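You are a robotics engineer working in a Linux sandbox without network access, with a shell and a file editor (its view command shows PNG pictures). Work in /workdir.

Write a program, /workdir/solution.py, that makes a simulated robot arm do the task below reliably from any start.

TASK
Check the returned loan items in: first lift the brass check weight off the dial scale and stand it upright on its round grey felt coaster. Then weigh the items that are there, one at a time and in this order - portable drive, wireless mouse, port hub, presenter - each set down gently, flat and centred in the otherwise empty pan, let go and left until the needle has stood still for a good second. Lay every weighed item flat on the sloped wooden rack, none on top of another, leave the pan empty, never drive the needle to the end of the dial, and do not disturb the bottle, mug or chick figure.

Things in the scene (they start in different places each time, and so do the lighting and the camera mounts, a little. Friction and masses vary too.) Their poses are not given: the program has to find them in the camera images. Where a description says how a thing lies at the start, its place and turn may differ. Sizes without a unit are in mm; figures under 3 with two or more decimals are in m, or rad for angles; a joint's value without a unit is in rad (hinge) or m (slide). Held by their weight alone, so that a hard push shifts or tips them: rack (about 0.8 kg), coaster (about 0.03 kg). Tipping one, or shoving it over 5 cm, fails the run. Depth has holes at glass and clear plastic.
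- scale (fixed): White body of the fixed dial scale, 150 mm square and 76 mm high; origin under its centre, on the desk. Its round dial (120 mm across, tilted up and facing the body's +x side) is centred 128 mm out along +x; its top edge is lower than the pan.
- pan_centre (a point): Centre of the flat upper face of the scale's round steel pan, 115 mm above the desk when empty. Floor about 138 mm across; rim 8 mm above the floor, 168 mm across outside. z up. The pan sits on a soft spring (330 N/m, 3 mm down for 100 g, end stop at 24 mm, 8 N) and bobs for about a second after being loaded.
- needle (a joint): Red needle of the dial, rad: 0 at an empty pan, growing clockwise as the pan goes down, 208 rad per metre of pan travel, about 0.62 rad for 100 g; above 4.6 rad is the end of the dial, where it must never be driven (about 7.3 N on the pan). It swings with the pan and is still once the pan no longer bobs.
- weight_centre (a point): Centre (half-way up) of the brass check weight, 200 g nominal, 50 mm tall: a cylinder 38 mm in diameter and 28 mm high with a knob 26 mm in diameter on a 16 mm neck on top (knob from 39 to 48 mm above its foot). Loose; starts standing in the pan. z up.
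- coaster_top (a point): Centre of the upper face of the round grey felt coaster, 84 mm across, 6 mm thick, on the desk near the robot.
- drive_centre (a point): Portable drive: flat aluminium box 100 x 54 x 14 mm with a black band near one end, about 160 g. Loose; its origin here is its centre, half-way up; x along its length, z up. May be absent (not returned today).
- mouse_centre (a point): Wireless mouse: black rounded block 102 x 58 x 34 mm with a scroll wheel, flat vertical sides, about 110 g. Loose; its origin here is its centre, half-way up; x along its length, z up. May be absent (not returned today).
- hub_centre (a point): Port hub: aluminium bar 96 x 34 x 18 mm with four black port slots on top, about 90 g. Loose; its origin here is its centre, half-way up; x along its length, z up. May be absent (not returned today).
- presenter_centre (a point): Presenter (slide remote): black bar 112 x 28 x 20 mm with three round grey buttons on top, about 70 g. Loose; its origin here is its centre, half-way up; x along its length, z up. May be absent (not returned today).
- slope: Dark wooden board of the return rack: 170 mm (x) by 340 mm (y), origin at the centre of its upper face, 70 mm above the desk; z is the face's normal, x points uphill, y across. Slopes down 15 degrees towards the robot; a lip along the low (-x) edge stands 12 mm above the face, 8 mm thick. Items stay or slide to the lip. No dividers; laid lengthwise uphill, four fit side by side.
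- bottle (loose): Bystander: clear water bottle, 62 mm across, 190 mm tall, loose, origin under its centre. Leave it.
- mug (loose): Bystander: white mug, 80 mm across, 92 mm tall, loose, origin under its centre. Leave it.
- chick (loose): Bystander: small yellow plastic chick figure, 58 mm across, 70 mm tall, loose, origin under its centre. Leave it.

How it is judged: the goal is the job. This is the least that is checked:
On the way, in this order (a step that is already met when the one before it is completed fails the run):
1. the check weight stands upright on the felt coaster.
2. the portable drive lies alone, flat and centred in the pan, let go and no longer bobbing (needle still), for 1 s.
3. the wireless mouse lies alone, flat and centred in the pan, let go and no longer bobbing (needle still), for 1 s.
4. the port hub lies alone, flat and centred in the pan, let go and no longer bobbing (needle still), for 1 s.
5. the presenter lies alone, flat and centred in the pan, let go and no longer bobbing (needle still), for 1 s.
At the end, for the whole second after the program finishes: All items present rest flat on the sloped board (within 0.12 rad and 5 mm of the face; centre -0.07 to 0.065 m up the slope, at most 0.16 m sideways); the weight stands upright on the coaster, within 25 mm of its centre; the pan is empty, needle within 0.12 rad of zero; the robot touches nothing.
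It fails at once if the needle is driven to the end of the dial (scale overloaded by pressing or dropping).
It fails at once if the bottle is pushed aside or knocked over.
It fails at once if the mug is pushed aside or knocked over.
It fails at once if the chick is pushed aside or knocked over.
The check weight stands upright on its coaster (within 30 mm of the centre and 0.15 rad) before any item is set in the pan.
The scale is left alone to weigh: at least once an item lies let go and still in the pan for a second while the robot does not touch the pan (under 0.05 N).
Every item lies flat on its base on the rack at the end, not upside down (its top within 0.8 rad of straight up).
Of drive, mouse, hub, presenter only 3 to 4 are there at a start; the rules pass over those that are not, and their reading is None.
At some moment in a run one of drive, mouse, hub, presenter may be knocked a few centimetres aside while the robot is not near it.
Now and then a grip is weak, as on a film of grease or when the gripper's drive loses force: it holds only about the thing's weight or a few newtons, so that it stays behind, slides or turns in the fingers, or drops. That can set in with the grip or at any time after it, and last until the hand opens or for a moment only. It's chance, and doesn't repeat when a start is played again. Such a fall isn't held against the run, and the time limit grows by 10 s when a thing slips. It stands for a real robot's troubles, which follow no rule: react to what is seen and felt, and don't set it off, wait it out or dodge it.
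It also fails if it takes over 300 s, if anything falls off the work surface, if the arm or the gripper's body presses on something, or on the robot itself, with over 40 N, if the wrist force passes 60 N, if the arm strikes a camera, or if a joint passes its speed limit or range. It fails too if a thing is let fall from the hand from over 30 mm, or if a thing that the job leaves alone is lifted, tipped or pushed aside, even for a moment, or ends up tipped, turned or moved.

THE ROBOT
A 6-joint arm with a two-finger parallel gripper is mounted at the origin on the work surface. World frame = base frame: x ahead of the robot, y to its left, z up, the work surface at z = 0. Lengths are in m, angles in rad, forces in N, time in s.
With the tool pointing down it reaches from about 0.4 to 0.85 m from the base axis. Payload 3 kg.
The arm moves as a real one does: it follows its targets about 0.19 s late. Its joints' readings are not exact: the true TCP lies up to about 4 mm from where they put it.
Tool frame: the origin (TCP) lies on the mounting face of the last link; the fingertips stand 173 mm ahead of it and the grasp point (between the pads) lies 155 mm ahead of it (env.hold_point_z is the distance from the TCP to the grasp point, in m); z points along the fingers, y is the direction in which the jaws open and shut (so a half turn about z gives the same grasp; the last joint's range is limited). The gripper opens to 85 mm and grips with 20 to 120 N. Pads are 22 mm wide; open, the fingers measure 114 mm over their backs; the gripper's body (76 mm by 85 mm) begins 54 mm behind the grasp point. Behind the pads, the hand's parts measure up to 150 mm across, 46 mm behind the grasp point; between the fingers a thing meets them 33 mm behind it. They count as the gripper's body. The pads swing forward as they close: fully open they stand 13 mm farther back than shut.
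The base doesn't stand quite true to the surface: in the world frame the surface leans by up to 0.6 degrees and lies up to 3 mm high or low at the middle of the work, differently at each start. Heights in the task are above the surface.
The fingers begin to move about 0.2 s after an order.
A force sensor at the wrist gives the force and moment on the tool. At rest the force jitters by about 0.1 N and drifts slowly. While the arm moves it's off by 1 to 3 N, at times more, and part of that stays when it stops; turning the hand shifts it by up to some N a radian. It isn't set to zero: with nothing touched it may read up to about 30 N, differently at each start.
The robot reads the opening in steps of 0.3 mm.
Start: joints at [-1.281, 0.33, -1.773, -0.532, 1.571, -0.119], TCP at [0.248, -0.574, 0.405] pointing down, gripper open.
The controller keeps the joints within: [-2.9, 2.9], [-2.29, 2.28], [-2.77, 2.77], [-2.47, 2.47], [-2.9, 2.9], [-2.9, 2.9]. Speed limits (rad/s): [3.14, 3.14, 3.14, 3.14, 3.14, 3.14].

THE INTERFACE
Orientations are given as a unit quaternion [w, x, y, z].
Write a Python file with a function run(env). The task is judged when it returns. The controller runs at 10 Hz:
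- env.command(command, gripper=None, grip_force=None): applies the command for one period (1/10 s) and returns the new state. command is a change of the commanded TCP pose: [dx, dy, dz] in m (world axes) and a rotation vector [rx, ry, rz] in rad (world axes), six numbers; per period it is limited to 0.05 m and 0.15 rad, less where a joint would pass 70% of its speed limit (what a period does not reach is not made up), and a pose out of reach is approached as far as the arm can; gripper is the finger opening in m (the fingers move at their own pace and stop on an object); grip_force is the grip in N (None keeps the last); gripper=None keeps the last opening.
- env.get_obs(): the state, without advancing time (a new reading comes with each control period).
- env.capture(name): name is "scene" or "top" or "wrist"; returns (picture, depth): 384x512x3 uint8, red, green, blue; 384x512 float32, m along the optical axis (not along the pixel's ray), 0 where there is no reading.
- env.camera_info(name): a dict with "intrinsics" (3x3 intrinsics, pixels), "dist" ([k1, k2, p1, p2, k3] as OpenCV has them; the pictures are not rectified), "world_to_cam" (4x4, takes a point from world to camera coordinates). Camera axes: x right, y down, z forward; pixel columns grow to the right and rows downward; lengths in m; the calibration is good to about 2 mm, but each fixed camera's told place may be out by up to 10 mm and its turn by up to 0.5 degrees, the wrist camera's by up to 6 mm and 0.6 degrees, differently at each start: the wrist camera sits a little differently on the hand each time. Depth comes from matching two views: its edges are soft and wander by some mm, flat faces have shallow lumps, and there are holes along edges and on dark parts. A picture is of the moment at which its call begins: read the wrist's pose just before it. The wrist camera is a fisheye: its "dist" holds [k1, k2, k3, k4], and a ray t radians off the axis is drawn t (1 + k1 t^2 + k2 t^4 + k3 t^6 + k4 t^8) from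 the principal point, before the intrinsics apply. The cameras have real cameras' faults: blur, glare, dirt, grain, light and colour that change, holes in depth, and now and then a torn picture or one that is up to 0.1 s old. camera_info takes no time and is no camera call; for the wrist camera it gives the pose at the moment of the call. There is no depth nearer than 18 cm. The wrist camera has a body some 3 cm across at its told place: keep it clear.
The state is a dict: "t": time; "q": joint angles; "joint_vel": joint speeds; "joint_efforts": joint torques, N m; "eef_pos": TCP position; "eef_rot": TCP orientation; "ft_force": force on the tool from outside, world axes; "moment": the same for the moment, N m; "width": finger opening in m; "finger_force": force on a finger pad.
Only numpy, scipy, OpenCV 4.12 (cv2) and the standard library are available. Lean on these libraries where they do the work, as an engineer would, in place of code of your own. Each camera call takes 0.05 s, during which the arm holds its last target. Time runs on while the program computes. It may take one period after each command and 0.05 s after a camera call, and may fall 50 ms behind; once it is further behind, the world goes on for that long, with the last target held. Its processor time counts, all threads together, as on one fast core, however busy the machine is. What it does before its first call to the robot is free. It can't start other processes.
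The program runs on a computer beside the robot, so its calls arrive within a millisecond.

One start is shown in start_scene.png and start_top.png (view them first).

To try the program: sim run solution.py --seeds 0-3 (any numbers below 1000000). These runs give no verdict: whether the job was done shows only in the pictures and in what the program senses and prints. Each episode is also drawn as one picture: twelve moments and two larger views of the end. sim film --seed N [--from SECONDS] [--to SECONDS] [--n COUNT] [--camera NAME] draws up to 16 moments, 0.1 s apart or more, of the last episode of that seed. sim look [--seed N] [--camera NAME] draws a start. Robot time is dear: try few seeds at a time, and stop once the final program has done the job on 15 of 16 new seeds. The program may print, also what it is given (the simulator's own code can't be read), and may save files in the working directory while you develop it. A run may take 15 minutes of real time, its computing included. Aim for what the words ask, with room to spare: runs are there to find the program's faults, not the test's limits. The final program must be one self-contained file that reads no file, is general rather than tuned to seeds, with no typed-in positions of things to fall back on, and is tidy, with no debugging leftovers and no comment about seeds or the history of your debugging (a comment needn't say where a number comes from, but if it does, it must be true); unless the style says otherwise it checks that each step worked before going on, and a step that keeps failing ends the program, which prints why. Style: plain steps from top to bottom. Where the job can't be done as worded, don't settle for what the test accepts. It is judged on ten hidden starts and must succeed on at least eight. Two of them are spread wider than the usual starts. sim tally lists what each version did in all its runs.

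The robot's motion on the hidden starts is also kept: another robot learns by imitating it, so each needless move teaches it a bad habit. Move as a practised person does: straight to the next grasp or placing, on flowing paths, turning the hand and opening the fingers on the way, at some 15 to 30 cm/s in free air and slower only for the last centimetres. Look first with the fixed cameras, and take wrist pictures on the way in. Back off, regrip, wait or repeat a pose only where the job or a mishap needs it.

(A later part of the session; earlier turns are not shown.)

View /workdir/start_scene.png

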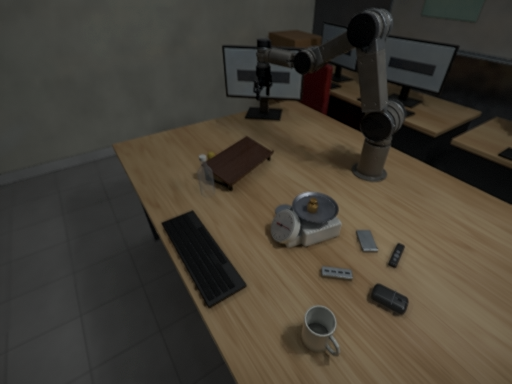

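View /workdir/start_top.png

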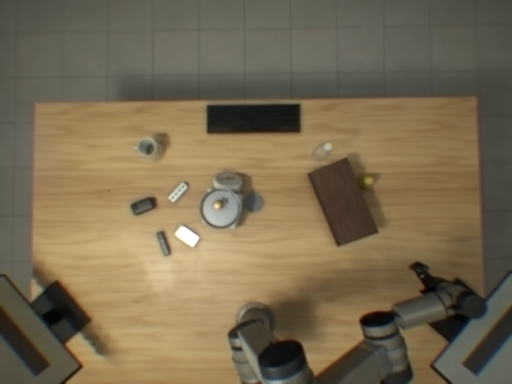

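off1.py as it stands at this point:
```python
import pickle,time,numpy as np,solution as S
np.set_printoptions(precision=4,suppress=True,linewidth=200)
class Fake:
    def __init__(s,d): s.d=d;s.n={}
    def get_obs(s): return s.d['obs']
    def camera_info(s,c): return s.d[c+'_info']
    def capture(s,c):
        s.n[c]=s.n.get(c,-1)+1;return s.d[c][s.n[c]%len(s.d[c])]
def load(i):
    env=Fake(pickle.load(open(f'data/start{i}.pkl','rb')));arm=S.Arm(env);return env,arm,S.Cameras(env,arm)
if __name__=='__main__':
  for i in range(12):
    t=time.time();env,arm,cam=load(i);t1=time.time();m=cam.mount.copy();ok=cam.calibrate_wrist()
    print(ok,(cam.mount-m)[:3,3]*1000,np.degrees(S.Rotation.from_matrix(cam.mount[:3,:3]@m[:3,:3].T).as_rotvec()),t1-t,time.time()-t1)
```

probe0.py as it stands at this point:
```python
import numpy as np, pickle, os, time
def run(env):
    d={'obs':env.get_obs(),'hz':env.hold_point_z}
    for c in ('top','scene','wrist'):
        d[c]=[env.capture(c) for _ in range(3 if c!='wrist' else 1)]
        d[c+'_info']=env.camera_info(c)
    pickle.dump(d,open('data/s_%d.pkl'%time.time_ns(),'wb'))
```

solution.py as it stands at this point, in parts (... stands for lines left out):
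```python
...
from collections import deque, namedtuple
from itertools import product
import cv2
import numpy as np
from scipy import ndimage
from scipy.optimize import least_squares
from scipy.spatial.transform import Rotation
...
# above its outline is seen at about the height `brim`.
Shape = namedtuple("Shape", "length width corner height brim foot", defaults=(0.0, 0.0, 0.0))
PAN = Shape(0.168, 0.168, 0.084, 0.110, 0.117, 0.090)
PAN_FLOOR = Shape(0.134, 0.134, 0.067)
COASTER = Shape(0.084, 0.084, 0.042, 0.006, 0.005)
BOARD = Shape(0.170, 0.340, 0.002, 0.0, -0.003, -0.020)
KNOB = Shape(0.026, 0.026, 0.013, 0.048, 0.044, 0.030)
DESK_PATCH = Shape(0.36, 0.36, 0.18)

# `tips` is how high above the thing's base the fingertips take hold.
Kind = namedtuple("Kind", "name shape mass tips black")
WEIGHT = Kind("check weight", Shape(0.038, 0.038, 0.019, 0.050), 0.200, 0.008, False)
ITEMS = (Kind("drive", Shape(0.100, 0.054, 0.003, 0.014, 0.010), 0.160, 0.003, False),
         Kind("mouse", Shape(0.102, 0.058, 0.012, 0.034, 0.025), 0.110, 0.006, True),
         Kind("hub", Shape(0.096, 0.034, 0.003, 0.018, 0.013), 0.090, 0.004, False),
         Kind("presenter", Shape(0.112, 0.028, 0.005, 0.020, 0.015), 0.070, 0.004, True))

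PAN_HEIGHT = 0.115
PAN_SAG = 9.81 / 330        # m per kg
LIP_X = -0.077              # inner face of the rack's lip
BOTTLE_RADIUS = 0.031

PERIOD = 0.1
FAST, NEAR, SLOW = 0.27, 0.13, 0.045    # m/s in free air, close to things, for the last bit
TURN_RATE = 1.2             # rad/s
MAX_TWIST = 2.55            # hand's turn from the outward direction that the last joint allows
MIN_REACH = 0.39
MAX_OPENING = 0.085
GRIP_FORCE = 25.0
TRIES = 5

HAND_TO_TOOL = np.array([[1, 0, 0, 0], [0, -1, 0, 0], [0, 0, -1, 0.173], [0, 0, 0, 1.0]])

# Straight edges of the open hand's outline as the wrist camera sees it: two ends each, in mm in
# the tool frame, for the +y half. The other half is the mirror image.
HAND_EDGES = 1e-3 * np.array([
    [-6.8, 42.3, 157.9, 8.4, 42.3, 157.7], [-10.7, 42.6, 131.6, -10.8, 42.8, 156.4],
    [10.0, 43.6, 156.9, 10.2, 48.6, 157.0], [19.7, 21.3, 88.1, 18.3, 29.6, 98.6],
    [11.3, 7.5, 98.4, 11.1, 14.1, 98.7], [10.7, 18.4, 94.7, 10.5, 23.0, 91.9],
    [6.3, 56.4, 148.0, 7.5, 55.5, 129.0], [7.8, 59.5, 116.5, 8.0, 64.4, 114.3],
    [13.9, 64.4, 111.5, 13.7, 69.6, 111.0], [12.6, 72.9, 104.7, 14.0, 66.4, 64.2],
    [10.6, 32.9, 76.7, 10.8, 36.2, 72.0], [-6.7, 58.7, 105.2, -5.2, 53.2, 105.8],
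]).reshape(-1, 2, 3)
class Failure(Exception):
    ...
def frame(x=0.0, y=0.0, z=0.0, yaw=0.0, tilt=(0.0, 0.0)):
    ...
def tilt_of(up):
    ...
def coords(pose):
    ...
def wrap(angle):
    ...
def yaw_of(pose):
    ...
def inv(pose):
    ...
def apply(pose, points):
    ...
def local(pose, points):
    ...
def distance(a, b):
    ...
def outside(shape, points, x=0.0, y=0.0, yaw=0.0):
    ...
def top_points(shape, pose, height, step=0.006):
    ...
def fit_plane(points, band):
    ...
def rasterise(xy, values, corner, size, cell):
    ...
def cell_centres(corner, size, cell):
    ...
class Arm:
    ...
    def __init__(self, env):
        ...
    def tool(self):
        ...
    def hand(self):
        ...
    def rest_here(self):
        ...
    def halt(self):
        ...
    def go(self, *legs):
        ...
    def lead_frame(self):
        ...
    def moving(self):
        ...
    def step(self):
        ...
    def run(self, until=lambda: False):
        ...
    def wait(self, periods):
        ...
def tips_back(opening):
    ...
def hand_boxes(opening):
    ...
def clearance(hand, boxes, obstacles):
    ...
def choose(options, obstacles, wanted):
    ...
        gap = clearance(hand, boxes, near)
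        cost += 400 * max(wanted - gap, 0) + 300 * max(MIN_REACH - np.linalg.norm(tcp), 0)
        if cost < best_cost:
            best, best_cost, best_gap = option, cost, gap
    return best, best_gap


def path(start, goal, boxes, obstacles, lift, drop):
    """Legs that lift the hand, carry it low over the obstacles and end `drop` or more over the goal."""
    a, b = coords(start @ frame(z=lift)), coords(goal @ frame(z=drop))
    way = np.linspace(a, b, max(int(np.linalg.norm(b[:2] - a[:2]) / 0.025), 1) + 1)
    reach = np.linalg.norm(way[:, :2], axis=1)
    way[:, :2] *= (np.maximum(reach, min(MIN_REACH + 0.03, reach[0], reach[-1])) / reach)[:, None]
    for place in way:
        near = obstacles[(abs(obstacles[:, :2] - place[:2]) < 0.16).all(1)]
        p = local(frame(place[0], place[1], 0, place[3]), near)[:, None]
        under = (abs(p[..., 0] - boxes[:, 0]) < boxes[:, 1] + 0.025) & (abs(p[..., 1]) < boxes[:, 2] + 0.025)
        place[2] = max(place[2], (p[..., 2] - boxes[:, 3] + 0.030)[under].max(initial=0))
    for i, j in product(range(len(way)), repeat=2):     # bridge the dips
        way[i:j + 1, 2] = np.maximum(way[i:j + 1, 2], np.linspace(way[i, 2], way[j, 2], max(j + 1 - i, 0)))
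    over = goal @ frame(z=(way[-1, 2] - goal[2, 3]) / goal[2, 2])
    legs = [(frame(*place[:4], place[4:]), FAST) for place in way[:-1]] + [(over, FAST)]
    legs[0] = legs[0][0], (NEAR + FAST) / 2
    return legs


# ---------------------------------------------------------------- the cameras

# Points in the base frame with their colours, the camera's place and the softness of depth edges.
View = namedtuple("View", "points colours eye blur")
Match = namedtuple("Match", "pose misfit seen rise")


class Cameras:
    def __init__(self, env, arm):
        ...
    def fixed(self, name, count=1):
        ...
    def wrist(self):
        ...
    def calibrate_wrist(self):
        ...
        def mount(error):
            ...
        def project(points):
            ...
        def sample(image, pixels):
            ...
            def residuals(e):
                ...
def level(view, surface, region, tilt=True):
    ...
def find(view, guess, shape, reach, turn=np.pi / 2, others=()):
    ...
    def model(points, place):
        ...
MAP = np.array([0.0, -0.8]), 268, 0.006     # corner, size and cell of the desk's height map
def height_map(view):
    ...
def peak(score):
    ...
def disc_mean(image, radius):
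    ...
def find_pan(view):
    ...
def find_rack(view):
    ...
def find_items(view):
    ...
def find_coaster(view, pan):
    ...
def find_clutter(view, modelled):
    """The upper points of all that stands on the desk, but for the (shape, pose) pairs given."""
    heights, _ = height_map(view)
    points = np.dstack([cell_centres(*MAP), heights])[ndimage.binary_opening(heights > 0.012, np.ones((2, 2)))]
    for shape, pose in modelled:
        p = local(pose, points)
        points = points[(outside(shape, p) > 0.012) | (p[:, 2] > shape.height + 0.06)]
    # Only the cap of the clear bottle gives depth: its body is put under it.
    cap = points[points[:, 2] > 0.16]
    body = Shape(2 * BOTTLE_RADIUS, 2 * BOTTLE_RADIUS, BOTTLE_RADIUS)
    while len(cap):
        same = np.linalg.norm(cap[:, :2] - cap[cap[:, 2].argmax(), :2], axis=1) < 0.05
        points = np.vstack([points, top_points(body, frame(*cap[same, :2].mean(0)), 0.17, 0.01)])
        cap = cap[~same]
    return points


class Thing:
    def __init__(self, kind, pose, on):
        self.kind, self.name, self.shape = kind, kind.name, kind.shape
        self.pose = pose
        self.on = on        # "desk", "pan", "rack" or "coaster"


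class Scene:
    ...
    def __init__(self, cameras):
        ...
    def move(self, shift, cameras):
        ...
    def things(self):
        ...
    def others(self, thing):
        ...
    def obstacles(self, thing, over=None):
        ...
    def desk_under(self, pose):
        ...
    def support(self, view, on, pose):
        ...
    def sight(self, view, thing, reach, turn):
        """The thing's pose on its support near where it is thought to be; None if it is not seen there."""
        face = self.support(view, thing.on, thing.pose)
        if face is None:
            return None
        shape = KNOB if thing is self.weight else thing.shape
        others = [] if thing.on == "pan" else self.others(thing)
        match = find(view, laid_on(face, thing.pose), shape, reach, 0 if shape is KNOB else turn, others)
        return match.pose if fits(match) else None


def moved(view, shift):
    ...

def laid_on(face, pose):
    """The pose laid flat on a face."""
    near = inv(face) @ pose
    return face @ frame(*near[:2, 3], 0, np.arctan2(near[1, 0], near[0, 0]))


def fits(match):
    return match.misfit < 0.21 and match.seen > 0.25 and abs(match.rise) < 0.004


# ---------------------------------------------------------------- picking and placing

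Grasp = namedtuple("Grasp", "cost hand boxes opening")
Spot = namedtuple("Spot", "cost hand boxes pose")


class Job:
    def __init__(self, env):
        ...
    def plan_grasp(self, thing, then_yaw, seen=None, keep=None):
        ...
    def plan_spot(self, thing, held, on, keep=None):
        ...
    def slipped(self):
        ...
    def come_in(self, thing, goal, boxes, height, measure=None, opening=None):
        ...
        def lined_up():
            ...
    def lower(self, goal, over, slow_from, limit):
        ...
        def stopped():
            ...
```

```bash
cd /workdir; python3 - <<'E'
s=open('solution.py').read()
a=s.index("def path(start");b=s.index("# ---------------------------------------------------------------- the cameras")
s=s[:a]+'''def path(start, goal, boxes, obstacles, height):
    """Legs that lift the hand, carry it low over the obstacles and end `height` or more over the goal."""
    a, b = coords(start), coords(goal @ frame(z=height))
    way = np.linspace(a, b, int(np.linalg.norm(b[:2] - a[:2]) / 0.025) + 2)
    reach = np.linalg.norm(way[:, :2], axis=1)
    way[:, :2] *= (np.maximum(reach, min(MIN_REACH + 0.03, reach[0], reach[-1])) / reach)[:, None]
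    for place in way:
        near = obstacles[(abs(obstacles[:, :2] - place[:2]) < 0.14).all(1)]
        p = local(frame(place[0], place[1], 0, place[3]), near)[:, None]
        under = (abs(p[..., 0] - boxes[:, 0]) < boxes[:, 1] + 0.025) & (abs(p[..., 1]) < boxes[:, 2] + 0.025)
        place[2] = max(place[2], (p[..., 2] - boxes[:, 3])[under].max(initial=0.005) + 0.030)
    i = 0
    while i < len(way) - 1:     # bridge the dips
        j = i + 1 + np.argmax((way[i + 1:, 2] - way[i, 2]) / np.arange(1, len(way) - i))
        way[i:j + 1, 2] = np.linspace(way[i, 2], way[j, 2], j + 1 - i)
        i = j
    up = start @ frame(z=(way[0, 2] - start[2, 3]) / start[2, 2])
    over = goal @ frame(z=(way[-1, 2] - goal[2, 3]) / goal[2, 2])
    return [(up, NEAR)] + [(frame(*place[:4], place[4:]), FAST) for place in way[1:-1]] + [(over, FAST)]


'''+s[b:]
s=s.replace("0.27, 0.13, 0.045","0.27, 0.15, 0.045").replace("GRIP_FORCE = 25.0","RELEASE = 0.018             # how much wider than a thing the fingers open to let it go\nGRIP_FORCE = 25.0")
s=s.replace("DESK_PATCH = Shape(0.36, 0.36, 0.18)","DESK_PATCH = Shape(0.44, 0.44, 0.22)").replace("BOTTLE_RADIUS = 0.031","BOTTLE = Shape(0.084, 0.084, 0.042, 0.170)      # with a margin all round")
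s=s.replace('''    body = Shape(2 * BOTTLE_RADIUS, 2 * BOTTLE_RADIUS, BOTTLE_RADIUS)
''','').replace("top_points(body, frame(*cap[same, :2].mean(0)), 0.17, 0.01)","top_points(BOTTLE, frame(*cap[same, :2].mean(0)), BOTTLE.height, 0.01)")
s=s.replace('''        self.on = on        # "desk", "pan", "rack" or "coaster"
''','''        self.on = on            # "desk", "pan", "rack" or "coaster"
        self.in_view = False    # the hand is over it and has just measured it
''')
s=s.replace("return match.pose if fits(match) else None","return match if fits(match, view) else None")
s=s.replace('''def fits(match):
    return match.misfit < 0.21 and match.seen > 0.25 and abs(match.rise) < 0.004''','''def fits(match, view):
    return match.misfit < 0.22 and match.seen > 0.25 and abs(match.rise) < 0.002 + 1.5 * view.blur''')
s=s.replace('''"""The thing's pose on its support near where''','''"""The thing's match on its support near where''')
s=s[:s.index("# ---------------------------------------------------------------- picking and placing")]
s+='''# ---------------------------------------------------------------- where to take hold and let go

Grasp = namedtuple("Grasp", "cost hand boxes opening")
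Spot = namedtuple("Spot", "cost hand boxes pose")


def standing(view, thing):
    """Upper points of what a wrist view shows close round a thing."""
    p = local(thing.pose, view.points)
    p = p[(outside(thing.shape, p) > 0.012) | (p[:, 2] > thing.shape.height + 0.01)]
    grid = np.full(2, -0.12), 48, 0.005
    heights, count = rasterise(p[:, :2], p[:, 2], *grid)
    return apply(thing.pose, np.dstack([cell_centres(*grid), heights])[(count > 1) & (heights > 0.01)])


def plan_grasp(scene, thing, now, then, view=None):
    """A clear grasp across the thing, near its middle, with little turning from yaw `now` and on to `then`."""
    width = thing.shape.width
    if thing is scene.weight:
        yaws, shifts, leans = now - yaw_of(thing.pose) + np.arange(12) * np.pi / 6, (0,), (0,)
    else:
        yaws, shifts, leans = (0, np.pi), (0, 0.012, -0.012, 0.024, -0.024, 0.036, -0.036), (0, 0.25, -0.25)
    holds = [(40 * abs(shift) + 5 * abs(lean),
              frame(shift, 0, thing.kind.tips + 0.011 * abs(lean), tilt=(0, lean)) @ frame(z=-tips_back(width)))
             for shift, lean in product(shifts, leans)]
    options = []
    for yaw, spare in product(yaws, (0.024, 0.016, 0.011)):
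        base = thing.pose @ frame(yaw=yaw)
        turning = 0.3 * abs(yaw_of(base) - then) + (3 if thing.in_view else 0.35) * abs(yaw_of(base) - now)
        boxes = hand_boxes(width + spare)
        boxes[0, 3] = tips_back(width)
        options += [Grasp(cost + turning + 80 * (0.024 - spare), base @ hold, boxes, width + spare)
                    for cost, hold in holds]
    obstacles = scene.obstacles(thing, thing.on)
    if view is not None and thing.on == "desk":
        obstacles = np.vstack([obstacles, standing(view, thing)])
    grasp, gap = choose(options, obstacles[local(thing.pose, obstacles)[:, 2] > 0.008], 0.012)
    if grasp is None or gap < -0.004:
        raise Failure(f"there is no room for the hand round the {thing.name}")
    return grasp


def plan_spot(scene, thing, held, on, now, turn_cost=0.3):
    """Where to lay a thing whose frame in the hand is `held`, with little turning from yaw `now`."""
    shape, wanted = thing.shape, 0.012
    if on == "pan":
        floor = scene.pan @ frame(z=-thing.kind.mass * PAN_SAG)
        halfway = (now + yaw_of(scene.rack)) / 2 - yaw_of(floor) - np.arctan2(held[0, 1], held[0, 0])
        poses, turn_cost = [(abs(turn), floor @ frame(yaw=halfway + turn)) for turn in (0, 0.5, -0.5, 1, -1)], 0
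    elif on == "coaster":
        away = (scene.coaster - scene.pan)[:2, 3] / distance(scene.coaster, scene.pan)
        ahead = now - yaw_of(scene.coaster) - np.arctan2(held[0, 1], held[0, 0])
        poses = [(60 * shift, frame(*away * shift) @ scene.coaster @ frame(z=0.001, yaw=ahead + turn))
                 for shift, turn in product((0, 0.006, 0.012), np.arange(18) * np.pi / 9)]
    else:
        # The rack is filled from the end that is farther from the bottle, each item just off the lip.
        tall = local(scene.rack, scene.clutter[scene.clutter[:, 2] > 0.15])
        side = np.sign(tall[np.linalg.norm(tall, axis=1).argmin(), 1]) if len(tall) else 1
        end = BOARD.width / 2 - shape.width / 2 - 0.014
        poses = [(10 * (y + end), scene.rack @ frame(LIP_X + shape.length / 2 + 0.008, side * y, 0.001, yaw))
                 for y, yaw in product(np.arange(-end, end, 0.005), (0, np.pi))]
        wanted = 0.005
    boxes = np.vstack([hand_boxes(shape.width + RELEASE), [held[0, 3], shape.length / 2, shape.width / 2, held[2, 3]]])
    options = []
    for cost, pose in poses:
        hand = pose @ inv(held)
        options.append(Spot(cost + turn_cost * abs(yaw_of(hand) - now), hand, boxes, pose))
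    obstacles = scene.obstacles(thing, on)
    spot, gap = choose(options, obstacles[local(poses[0][1], obstacles)[:, 2] > 0.008], wanted)
    if spot is None or gap < -0.002:
        raise Failure(f"there is no room for the {thing.name} on the {on}")
    return spot


# ---------------------------------------------------------------- the job

class Job:
    def __init__(self, env):
        self.arm = Arm(env)
        self.cameras = Cameras(env, self.arm)
        if not any(self.cameras.calibrate_wrist() for _ in range(TRIES)):
            raise Failure("the wrist camera does not show the hand's outline")
        self.scene = Scene(self.cameras)
        self.load = None            # the thing in the hand,
        self.held = None            # its frame in the hand's
        self.grip_width = None      # and the opening it was gripped at

    def say(self, text):
        print(f"{self.arm.state['t']:5.1f} s  {text}")

    def yaw(self):
        return self.arm.lead[3]

    def slipped(self):
        return self.load is not None and self.arm.state["width"] < self.grip_width - 0.003

    # ---- moves

    def travel(self, goal, boxes, height, low, opening=None):
        """Carry the hand to `height` over the goal; the route then runs on down to `low` over it."""
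        arm, start = self.arm, self.arm.lead_frame()
        arm.go(*path(start, goal, boxes, self.scene.obstacles(self.load), height), (goal @ frame(z=low), NEAR))
        last_legs = len(arm.route) - 2
        arm.run(until=lambda: self.slipped() or len(arm.route) <= max(last_legs, 1))
        arm.opening = arm.opening if opening is None else opening
        arm.run(until=lambda: self.slipped() or len(arm.route) <= 1)

    def look_down(self, goal, measure):
        """What `measure` makes of a wrist picture taken as the hand starts down over the goal, and that view.

        Two are taken. A late picture shows things too low, so the one that puts them higher counts.
        """
        def lined_up():
            off = inv(goal) @ self.arm.hand()
            return self.slipped() or (np.hypot(*off[:2, 3]) < 0.005 and abs(off[1, 0]) < 0.05)

        self.arm.run(until=lined_up)
        results = []
        for _ in range(2):
            view = self.cameras.wrist()
            self.arm.step()
            pose = measure(view)
            if pose is not None:
                results.append((pose, view))
        return max(results, key=lambda result: result[0][2, 3], default=(None, None))

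    def lower(self, goal, over, slow_from, limit):
        """Line up at `over` above the goal and go down; False if the wrist feels more than `limit` first."""
        arm = self.arm
        over = min(over, local(goal, arm.lead[:3])[2])
        arm.go((goal @ frame(z=over), NEAR), (goal @ frame(z=min(over, slow_from)), NEAR), (goal, SLOW))
        forces = [arm.state["ft_force"] @ goal[:3, 2]]

        def stopped():
            forces.append(arm.state["ft_force"] @ goal[:3, 2])
            return self.slipped() or forces[-1] - np.median(forces[:6]) > limit

        if arm.run(until=stopped):
            arm.halt()
            return False
        return True

    def rise(self, thing, height):
        """Draw the hand back to `height` over a thing; returns while it still covers the last of the way."""
        arm = self.arm
        start = arm.lead_frame()
        up = start @ frame(z=thing.shape.height + height - local(thing.pose, start[:3, 3])[2])
        arm.go((up, 0.2))
        arm.run(until=lambda: np.linalg.norm((arm.hand() - up)[:3, 3]) < 0.03)

    # ---- picking

    def pick(self, thing, then):
        """Take hold of a thing, wherever it lies; `then` is the yaw the hand is headed for afterwards."""
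        arm, scene, top = self.arm, self.scene, thing.shape.height

        def measure(view):
            match = scene.sight(view, thing, 0.05, 0.7)
            return match and match.pose

        for _ in range(TRIES):
            grasp = plan_grasp(scene, thing, self.yaw(), then)
            if not thing.in_view:
                self.travel(grasp.hand, grasp.boxes, top + 0.125, top + 0.035, grasp.opening)
                pose, view = self.look_down(grasp.hand, measure)
                if pose is None:
                    self.search(thing)
                    continue
                off = inv(thing.pose) @ pose
                thing.pose = pose
                if np.hypot(*off[:2, 3]) > 0.025 or abs(off[1, 0]) > 0.3:
                    self.say(f"the {thing.name} has moved")
                    continue
                thing.in_view = True
                grasp = plan_grasp(scene, thing, self.yaw(), then, view)
            thing.in_view = False
            arm.opening = grasp.opening
            if self.lower(grasp.hand, top + 0.03, 0.012, 6.0) and self.close_on(thing):
                return
            self.say(f"no good hold of the {thing.name}")
            arm.opening = grasp.opening
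            arm.wait(4)
        raise Failure(f"the {thing.name} could not be picked up")

    def close_on(self, thing):
        arm = self.arm
        arm.opening, arm.force = 0.0, GRIP_FORCE
        arm.wait(3)
        for _ in range(7):
            width = arm.state["width"]
            arm.step()
            if arm.state["finger_force"] > GRIP_FORCE / 2 or abs(arm.state["width"] - width) < 0.0005:
                break
        arm.rest_here()
        if abs(arm.state["width"] - thing.shape.width) > 0.004:
            return False
        # The pads have centred the thing between them and turned it into line.
        held = inv(arm.hand()) @ thing.pose
        lean = frame(tilt=(0, np.arctan2(held[0, 2], held[2, 2])))
        self.held = frame(held[0, 3], 0, held[2, 3]) @ lean
        self.load, self.grip_width = thing, arm.state["width"]
        return True

    # ---- placing

    def put(self, thing, on):
        """Carry the held thing to a support and let go of it there; False if it slips on the way."""
        arm, scene = self.arm, self.scene
        spot = plan_spot(scene, thing, self.held, on, self.yaw())
        if on == "pan":
            self.travel(spot.hand, spot.boxes, 0.045, 0.025)
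        else:
            self.travel(spot.hand, spot.boxes, 0.12, 0.035)
            if not self.slipped():
                self.measure_support(spot, on)
                spot = plan_spot(scene, thing, self.held, on, self.yaw(), turn_cost=3)
        soft = on == "pan"
        if not self.slipped() and not self.lower(spot.hand, 0.035, 0.02 if soft else 0.012,
                                                 9.81 * thing.kind.mass + (2.0 if soft else 4.0)):
            self.say(f"the {thing.name} was stopped on its way down")
        if self.slipped():
            return False
        thing.pose, thing.on = spot.pose, on
        self.let_go()
        return True

    def measure_support(self, spot, on):
        """Refine the rack, with what lies on it, or the coaster, as the hand comes down to it."""
        scene = self.scene

        def measure(view):
            face = scene.support(view, on, spot.pose)
            if face is None:
                return None
            if on == "rack":
                match = find(view, face, BOARD, 0.025, 0)
                return match.pose if match.misfit < 0.25 and match.seen > 0.15 else face
            match = find(view, laid_on(face @ frame(z=-COASTER.height), scene.coaster), COASTER, 0.025, 0)
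            return match.pose @ frame(z=COASTER.height) if fits(match, view) else laid_on(face, scene.coaster)

        pose, view = self.look_down(spot.hand, measure)
        if pose is None:
            raise Failure(f"the {on} is not to be seen under the hand")
        if on == "coaster":
            scene.coaster = pose
            return
        scene.rack = pose
        for item in scene.items:
            if item.on == "rack" and item is not self.load:
                match = scene.sight(view, item, 0.05, 0.5)
                item.pose = match.pose if match else item.pose

    def let_go(self):
        """Open the fingers; while they move, see whether the next item still lies where it did."""
        arm, thing = self.arm, self.load
        arm.opening = min(thing.shape.width + RELEASE, MAX_OPENING)
        self.load = None
        arm.step()
        waiting = [item for item in self.scene.items if item.on == "desk"]
        if waiting and thing.on != "pan":
            view = self.cameras.fixed("top")
            arm.step()
            match = self.scene.sight(view, waiting[0], 0.08, np.pi / 2)
            if match and match.seen > 0.8:
                waiting[0].pose = match.pose
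        for _ in range(10):
            arm.step()
            if arm.state["width"] > arm.opening - 0.008:
                return
        raise Failure("the fingers do not open")

    # ---- mishaps

    def search(self, thing):
        """Find a thing that is not where it should be, with every camera and on every support."""
        raise Failure(f"the {thing.name} is not to be found")

    def bring(self, thing, on):
        """Pick a thing up and lay it on a support, starting again if it slips."""
        for _ in range(TRIES):
            self.pick(thing, self.yaw() if on == "coaster" else yaw_of(self.scene.rack))
            if self.put(thing, on):
                return
            self.say(f"the {thing.name} slipped")
            self.arm.go()
            self.arm.run()
            self.search(thing)
        raise Failure(f"the {thing.name} keeps slipping")

    # ---- the steps

    def measure_scale(self):
        """Go over the check weight and, on the way down, measure the desk, the pan and the weight."""
        scene, weight = self.scene, self.scene.weight

        def measure(view):
            desk = level(view, scene.desk_under(scene.pan), DESK_PATCH)
            match = None if desk is None else find(view, desk, PAN, 0.04, 0)
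            return match.pose if match and match.misfit < 0.3 and match.seen > 0.4 else None

        for _ in range(TRIES):
            grasp = plan_grasp(scene, weight, self.yaw(), 0)
            self.travel(grasp.hand, grasp.boxes, 0.175, 0.09, grasp.opening)
            pose, view = self.look_down(grasp.hand, measure)
            if pose is not None:
                scene.move(pose @ frame(z=PAN_HEIGHT) @ inv(scene.pan), self.cameras)
                floor = level(view, weight.pose, PAN_FLOOR, tilt=False)
                match = None if floor is None else scene.sight(view, weight, 0.05, 0)
                if match:
                    weight.pose, weight.in_view = match.pose, True
                return
        raise Failure("the wrist camera does not find the pan")

    def lies_well(self, thing):
        """Whether a thing lies where it belongs in the end, with room to spare."""
        if thing is self.scene.weight:
            return thing.on == "coaster" and distance(thing.pose, self.scene.coaster) < 0.02
        x, y, _ = local(self.scene.rack, thing.pose[:3, 3])
        return thing.on == "rack" and -0.06 < x < 0.055 and abs(y) < 0.152

    def put_away(self, thing, on):
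        """Bring a thing to its last place, and check it there as the hand draws back."""
        for _ in range(TRIES):
            self.bring(thing, on)
            self.rise(thing, 0.09)
            match = self.scene.sight(self.cameras.wrist(), thing, 0.03, 0.35)
            if match:
                thing.pose = match.pose
            else:
                self.search(thing)
            if self.lies_well(thing):
                self.say(f"the {thing.name} is on the {on}")
                return
        raise Failure(f"the {thing.name} will not stay on the {on}")

    def wait_until_still(self):
        """Watch the pan, with which the needle swings, until it has stood still for a good second; gives the last view."""
        readings = []
        for _ in range(40):
            view = self.cameras.wrist()
            floor = self.scene.support(view, "pan", self.scene.pan)
            if floor is not None:
                readings.append((self.arm.state["t"], floor[2, 3]))
                while np.ptp([z for _, z in readings]) > 0.0005:
                    readings.pop(0)
                if readings[-1][0] - readings[0][0] > 1.1:
                    return view
            self.arm.step()
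        raise Failure("the pan does not come to rest")

    def weigh(self, item):
        """Lay an item in the pan, leave it until the needle is still, and check that it lies flat and centred."""
        for _ in range(TRIES):
            self.bring(item, "pan")
            self.rise(item, 0.065)
            view = self.wait_until_still()
            self.arm.rest_here()
            match = self.scene.sight(view, item, 0.04, 0.35)
            if match:
                item.pose, item.in_view = match.pose, True
            else:
                self.search(item)
            if item.on == "pan" and distance(item.pose, self.scene.pan) < 0.009:
                self.say(f"the {item.name} is weighed")
                return
            self.say(f"the {item.name} does not lie centred in the pan")
        raise Failure(f"the {item.name} will not lie flat and centred in the pan")


def run(env):
    try:
        job = Job(env)
        job.say("found: " + ", ".join(item.name for item in job.scene.items))
        job.measure_scale()
        job.put_away(job.scene.weight, "coaster")
        for item in job.scene.items:
            job.weigh(item)
            job.put_away(item, "rack")
        job.arm.run()
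        job.say("done")
    except Failure as failure:
        print(f"stopped: {failure}")
'''
open('solution.py','w').write(s)
E
cat > mkdev.py <<'E'
# builds dev.py = solution + logging wrapper
import sys
extra=open(sys.argv[1]).read() if len(sys.argv)>1 else ''
open('dev.py','w').write(open('solution.py').read()+'''

import pickle,time,traceback,os
LOG=[];PICS=[];EV=[]
class W:
    def __init__(s,e): s.e=e;s.hold_point_z=e.hold_point_z;s.hook=None
    def get_obs(s): return s.e.get_obs()
    def camera_info(s,c): return s.e.camera_info(c)
    def command(s,c,g=None,f=None):
        if s.hook: g,f=s.hook(g,f)
        o=s.e.command(c,g,f);LOG.append(dict(o,cmd=np.array(c),g=g,f=f));return o
    def capture(s,c):
        o=s.e.get_obs();i=s.e.camera_info(c);p=s.e.capture(c);PICS.append((c,o,i,(p[0],p[1].astype(np.float16) if False else p[1])));return p
_find=find
def find(view,guess,shape,reach,*a,**k):
    m=_find(view,guess,shape,reach,*a,**k)
    if LOG: EV.append('%5.1f pic%d find %dx%d d=%s mis %.2f seen %.2f rise %.1f z %.1f'%(LOG[-1]['t'],len(PICS)-1,shape.length*1e3,shape.width*1e3,np.round(np.r_[local(guess,m.pose[:3,3])[:2]*1e3,57*(inv(guess)@m.pose)[1,0]],1),m.misfit,m.seen,m.rise*1e3,m.pose[2,3]*1e3))
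    return m
_choose=choose
def choose(o,ob,w):
    b,g=_choose(o,ob,w)
    if b is not None: EV.append('%5.1f choose %s cost %.2f gap %.1f %s'%(LOG[-1]['t'] if LOG else 0,type(b).__name__,b.cost,g*1e3,np.round(coords(b.hand),3)))
    return b,g
_init=Job.__init__
JOB=[]
def init(self,env): JOB.append(self);_init(self,env)
Job.__init__=init
_say=Job.say
def say(self,t): EV.append('%5.1f ## %s'%(self.arm.state['t'],t));_say(self,t)
Job.say=say
def setup(w): pass
'''+extra+'''
_run=run
def run(env):
    w=W(env);setup(w)
    try: _run(w)
    except Exception: print(traceback.format_exc())
    finally:
        pickle.dump((LOG,PICS,EV),open('data/last.pkl','wb'));open('data/last.txt','w').write('\\n'.join(EV)+'\\n')
''')
E
cat > go.sh <<'E'
#!/bin/bash
# usage: go.sh seed...
for s in "$@"; do rm -f data/last.*; sim run dev.py --seeds $s; mv data/last.pkl data/run$s.pkl; mv data/last.txt data/run$s.txt; done
E
chmod +x go.sh
cat > off4.py <<'E'
from off1 import *
for i in range(12):
    env,arm,cam=load(i);t=time.process_time();sc=S.Scene(cam);t=time.process_time()-t
    print(i,'%.2f'%t,sc.weight.pose[:3,3],sc.coaster[:2,3],len(sc.clutter))
    for th in sc.items:
        t=time.process_time()
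        try: g=S.plan_grasp(sc,th,-1.1,-1.1)
        except S.Failure as e: print(e);continue
        t1=time.process_time();S.path(arm.hand(),g.hand,g.boxes,sc.obstacles(None),.14);t2=time.process_time()
        ob=sc.obstacles(th);print('   ',th.name,S.local(th.pose,g.hand[:3,3]),S.coords(g.hand)[3:],g.opening,'gap %.1f'%(1e3*S.clearance(g.hand,g.boxes,ob)),'%.3f %.3f'%(t1-t,t2-t1))
    s=S.plan_spot(sc,sc.weight,S.frame(z=-.006),'coaster',-.5);print('    coaster',S.coords(s.hand),1e3*S.clearance(s.hand,s.boxes,sc.obstacles(sc.weight)))
    for th in sc.items:
        t=time.process_time();s=S.plan_spot(sc,th,S.frame(),'rack',-.5);th.pose=s.pose;print('    rack',S.local(sc.rack,s.pose[:3,3]),S.yaw_of(s.hand),np.linalg.norm((s.hand@S.HAND_TO_TOOL)[:2,3]),'%.3f'%(time.process_time()-t))
E
OMP_NUM_THREADS=1 OPENBLAS_NUM_THREADS=1 python3 off4.py
```

```text
0 4.36 [0.4896 0.0778 0.1091] [ 0.543 -0.053] 2376
    drive [ 0.      0.     -0.0011] [-0.9948 -0.      0.    ] 0.078 gap 106.2 0.005 0.017
    mouse [0.     0.     0.0012] [ 1.0993 -0.      0.    ] 0.082 gap 24.7 0.005 0.010
    hub [0.     0.     0.0028] [ 0.7847 -0.      0.    ] 0.058 gap 36.0 0.005 0.011
    presenter [0.     0.     0.0034] [ 0.9922 -0.      0.    ] 0.052000000000000005 gap 13.1 0.005 0.010
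    coaster [ 0.543  -0.053   0.013  -1.1981 -0.      0.    ] 18.272399096574112
    rack [-0.019 -0.129  0.001] -1.1736485241898813 0.5056026963425825 0.009
    rack [-0.018 -0.042  0.001] -1.1736485241898809 0.5616210475920431 0.012
    rack [-0.021  0.036  0.001] -1.173648524189881 0.6154646281974927 0.021
    rack [-0.013  0.098  0.001] -1.1736485241898809 0.6679264207518807 0.036
1 2.26 [0.5659 0.1587 0.1091] [0.429 0.043] 2356
    mouse [0.     0.     0.0012] [-0.5107 -0.      0.    ] 0.082 gap 112.8 0.005 0.013
    hub [0.     0.     0.0028] [-1.8534 -0.      0.    ] 0.058 gap 43.9 0.005 0.014
    presenter [0.     0.     0.0034] [-0.1241 -0.      0.    ] 0.052000000000000005 gap 66.5 0.005 0.013
    coaster [ 0.429  0.043  0.013 -0.5   -0.     0.   ] 14.287999467847923
    rack [-0.018 -0.127  0.001] -1.0613612851622467 0.4703179210086172 0.017
    rack [-0.021 -0.049  0.001] -1.061361285162247 0.509198406927704 0.024
    rack [-0.013  0.013  0.001] -1.061361285162247 0.5537091857862217 0.027
2 2.39 [ 0.5721 -0.0689  0.1091] [0.543 0.109] 2377
    mouse [0.     0.     0.0012] [-0.9882 -0.      0.    ] 0.082 gap 89.3 0.005 0.012
    hub [0.     0.     0.0028] [-1.7757 -0.      0.    ] 0.058 gap 68.6 0.005 0.012
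    presenter [0.     0.     0.0034] [-1.5718 -0.      0.    ] 0.052000000000000005 gap 66.4 0.006 0.012
    coaster [ 0.543  0.109  0.013 -0.5   -0.     0.   ] 27.893798337097774
    rack [-0.018 -0.127  0.001] -1.1950405871434704 0.5757504427671115 0.015
    rack [-0.021 -0.049  0.001] -1.1950405871434702 0.6172064056018385 0.026
    rack [-0.013  0.013  0.001] -1.1950405871434704 0.6624767312968272 0.039
3 1.44 [0.489  0.0275 0.1091] [ 0.549 -0.125] 2560
    drive [ 0.      0.     -0.0011] [ 0.3805 -0.      0.    ] 0.078 gap 89.5 0.011 0.021
    mouse [0.     0.     0.0012] [-1.1575 -0.      0.    ] 0.082 gap 85.5 0.005 0.014
    hub [ 0.0003 -0.      0.0056] [-1.0925 -0.2219 -0.1151] 0.058 gap 26.2 0.011 0.014
    presenter [0.     0.     0.0034] [-0.8081 -0.      0.    ] 0.052000000000000005 gap 42.0 0.006 0.021
    coaster [ 0.549 -0.125  0.013 -0.5   -0.     0.   ] 12.604958282512106
    rack [-0.019 -0.129  0.001] -1.1683788412505902 0.5680818222389976 0.024
    rack [-0.018 -0.042  0.001] -1.1683788412505907 0.6015072518947367 0.021
    rack [-0.021  0.036  0.001] -1.1683788412505904 0.6369108562988802 0.043
    rack [-0.013  0.098  0.001] -1.1683788412505902 0.6782915140914644 0.059
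4 1.53 [0.5879 0.105  0.1091] [0.411 0.085] 2255
    drive [ 0.      0.     -0.0011] [-1.7601 -0.      0.    ] 0.078 gap 102.0 0.003 0.008
    mouse [0.     0.     0.0012] [ 0.0527 -0.      0.    ] 0.082 gap 51.1 0.003 0.016
    hub [0.     0.     0.0028] [-1.1288 -0.      0.    ] 0.058 gap 18.4 0.004 0.010
    presenter [0.     0.     0.0034] [ 0.5411 -0.      0.    ] 0.052000000000000005 gap 51.6 0.004 0.011
    coaster [ 0.411  0.085  0.013 -0.5   -0.     0.   ] 11.999999999999996
    rack [-0.019 -0.079  0.001] -1.1840420632006832 0.3926263249520182 0.010
    rack [-0.018  0.008  0.001] -1.1840420632006834 0.4536092628369265 0.018
    rack [-0.021  0.086  0.001] -1.1840420632006834 0.5124597474790168 0.027
Traceback (most recent call last):
  File "/workdir/off4.py", line 13, in <module>
    t=time.process_time();s=S.plan_spot(sc,th,S.frame(),'rack',-.5);th.pose=s.pose;print('    rack',S.local(sc.rack,s.pose[:3,3]),S.yaw_of(s.hand),np.linalg.norm((s.hand@S.HAND_TO_TOOL)[:2,3]),'%.3f'%(time.process_time()-t))
                            ~~~~~~~~~~~^^^^^^^^^^^^^^^^^^^^^^^^^^^^
  File "/workdir/solution.py", line 735, in plan_spot
    raise Failure(f"there is no room for the {thing.name} on the {on}")
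solution.Failure: there is no room for the presenter on the rack
```

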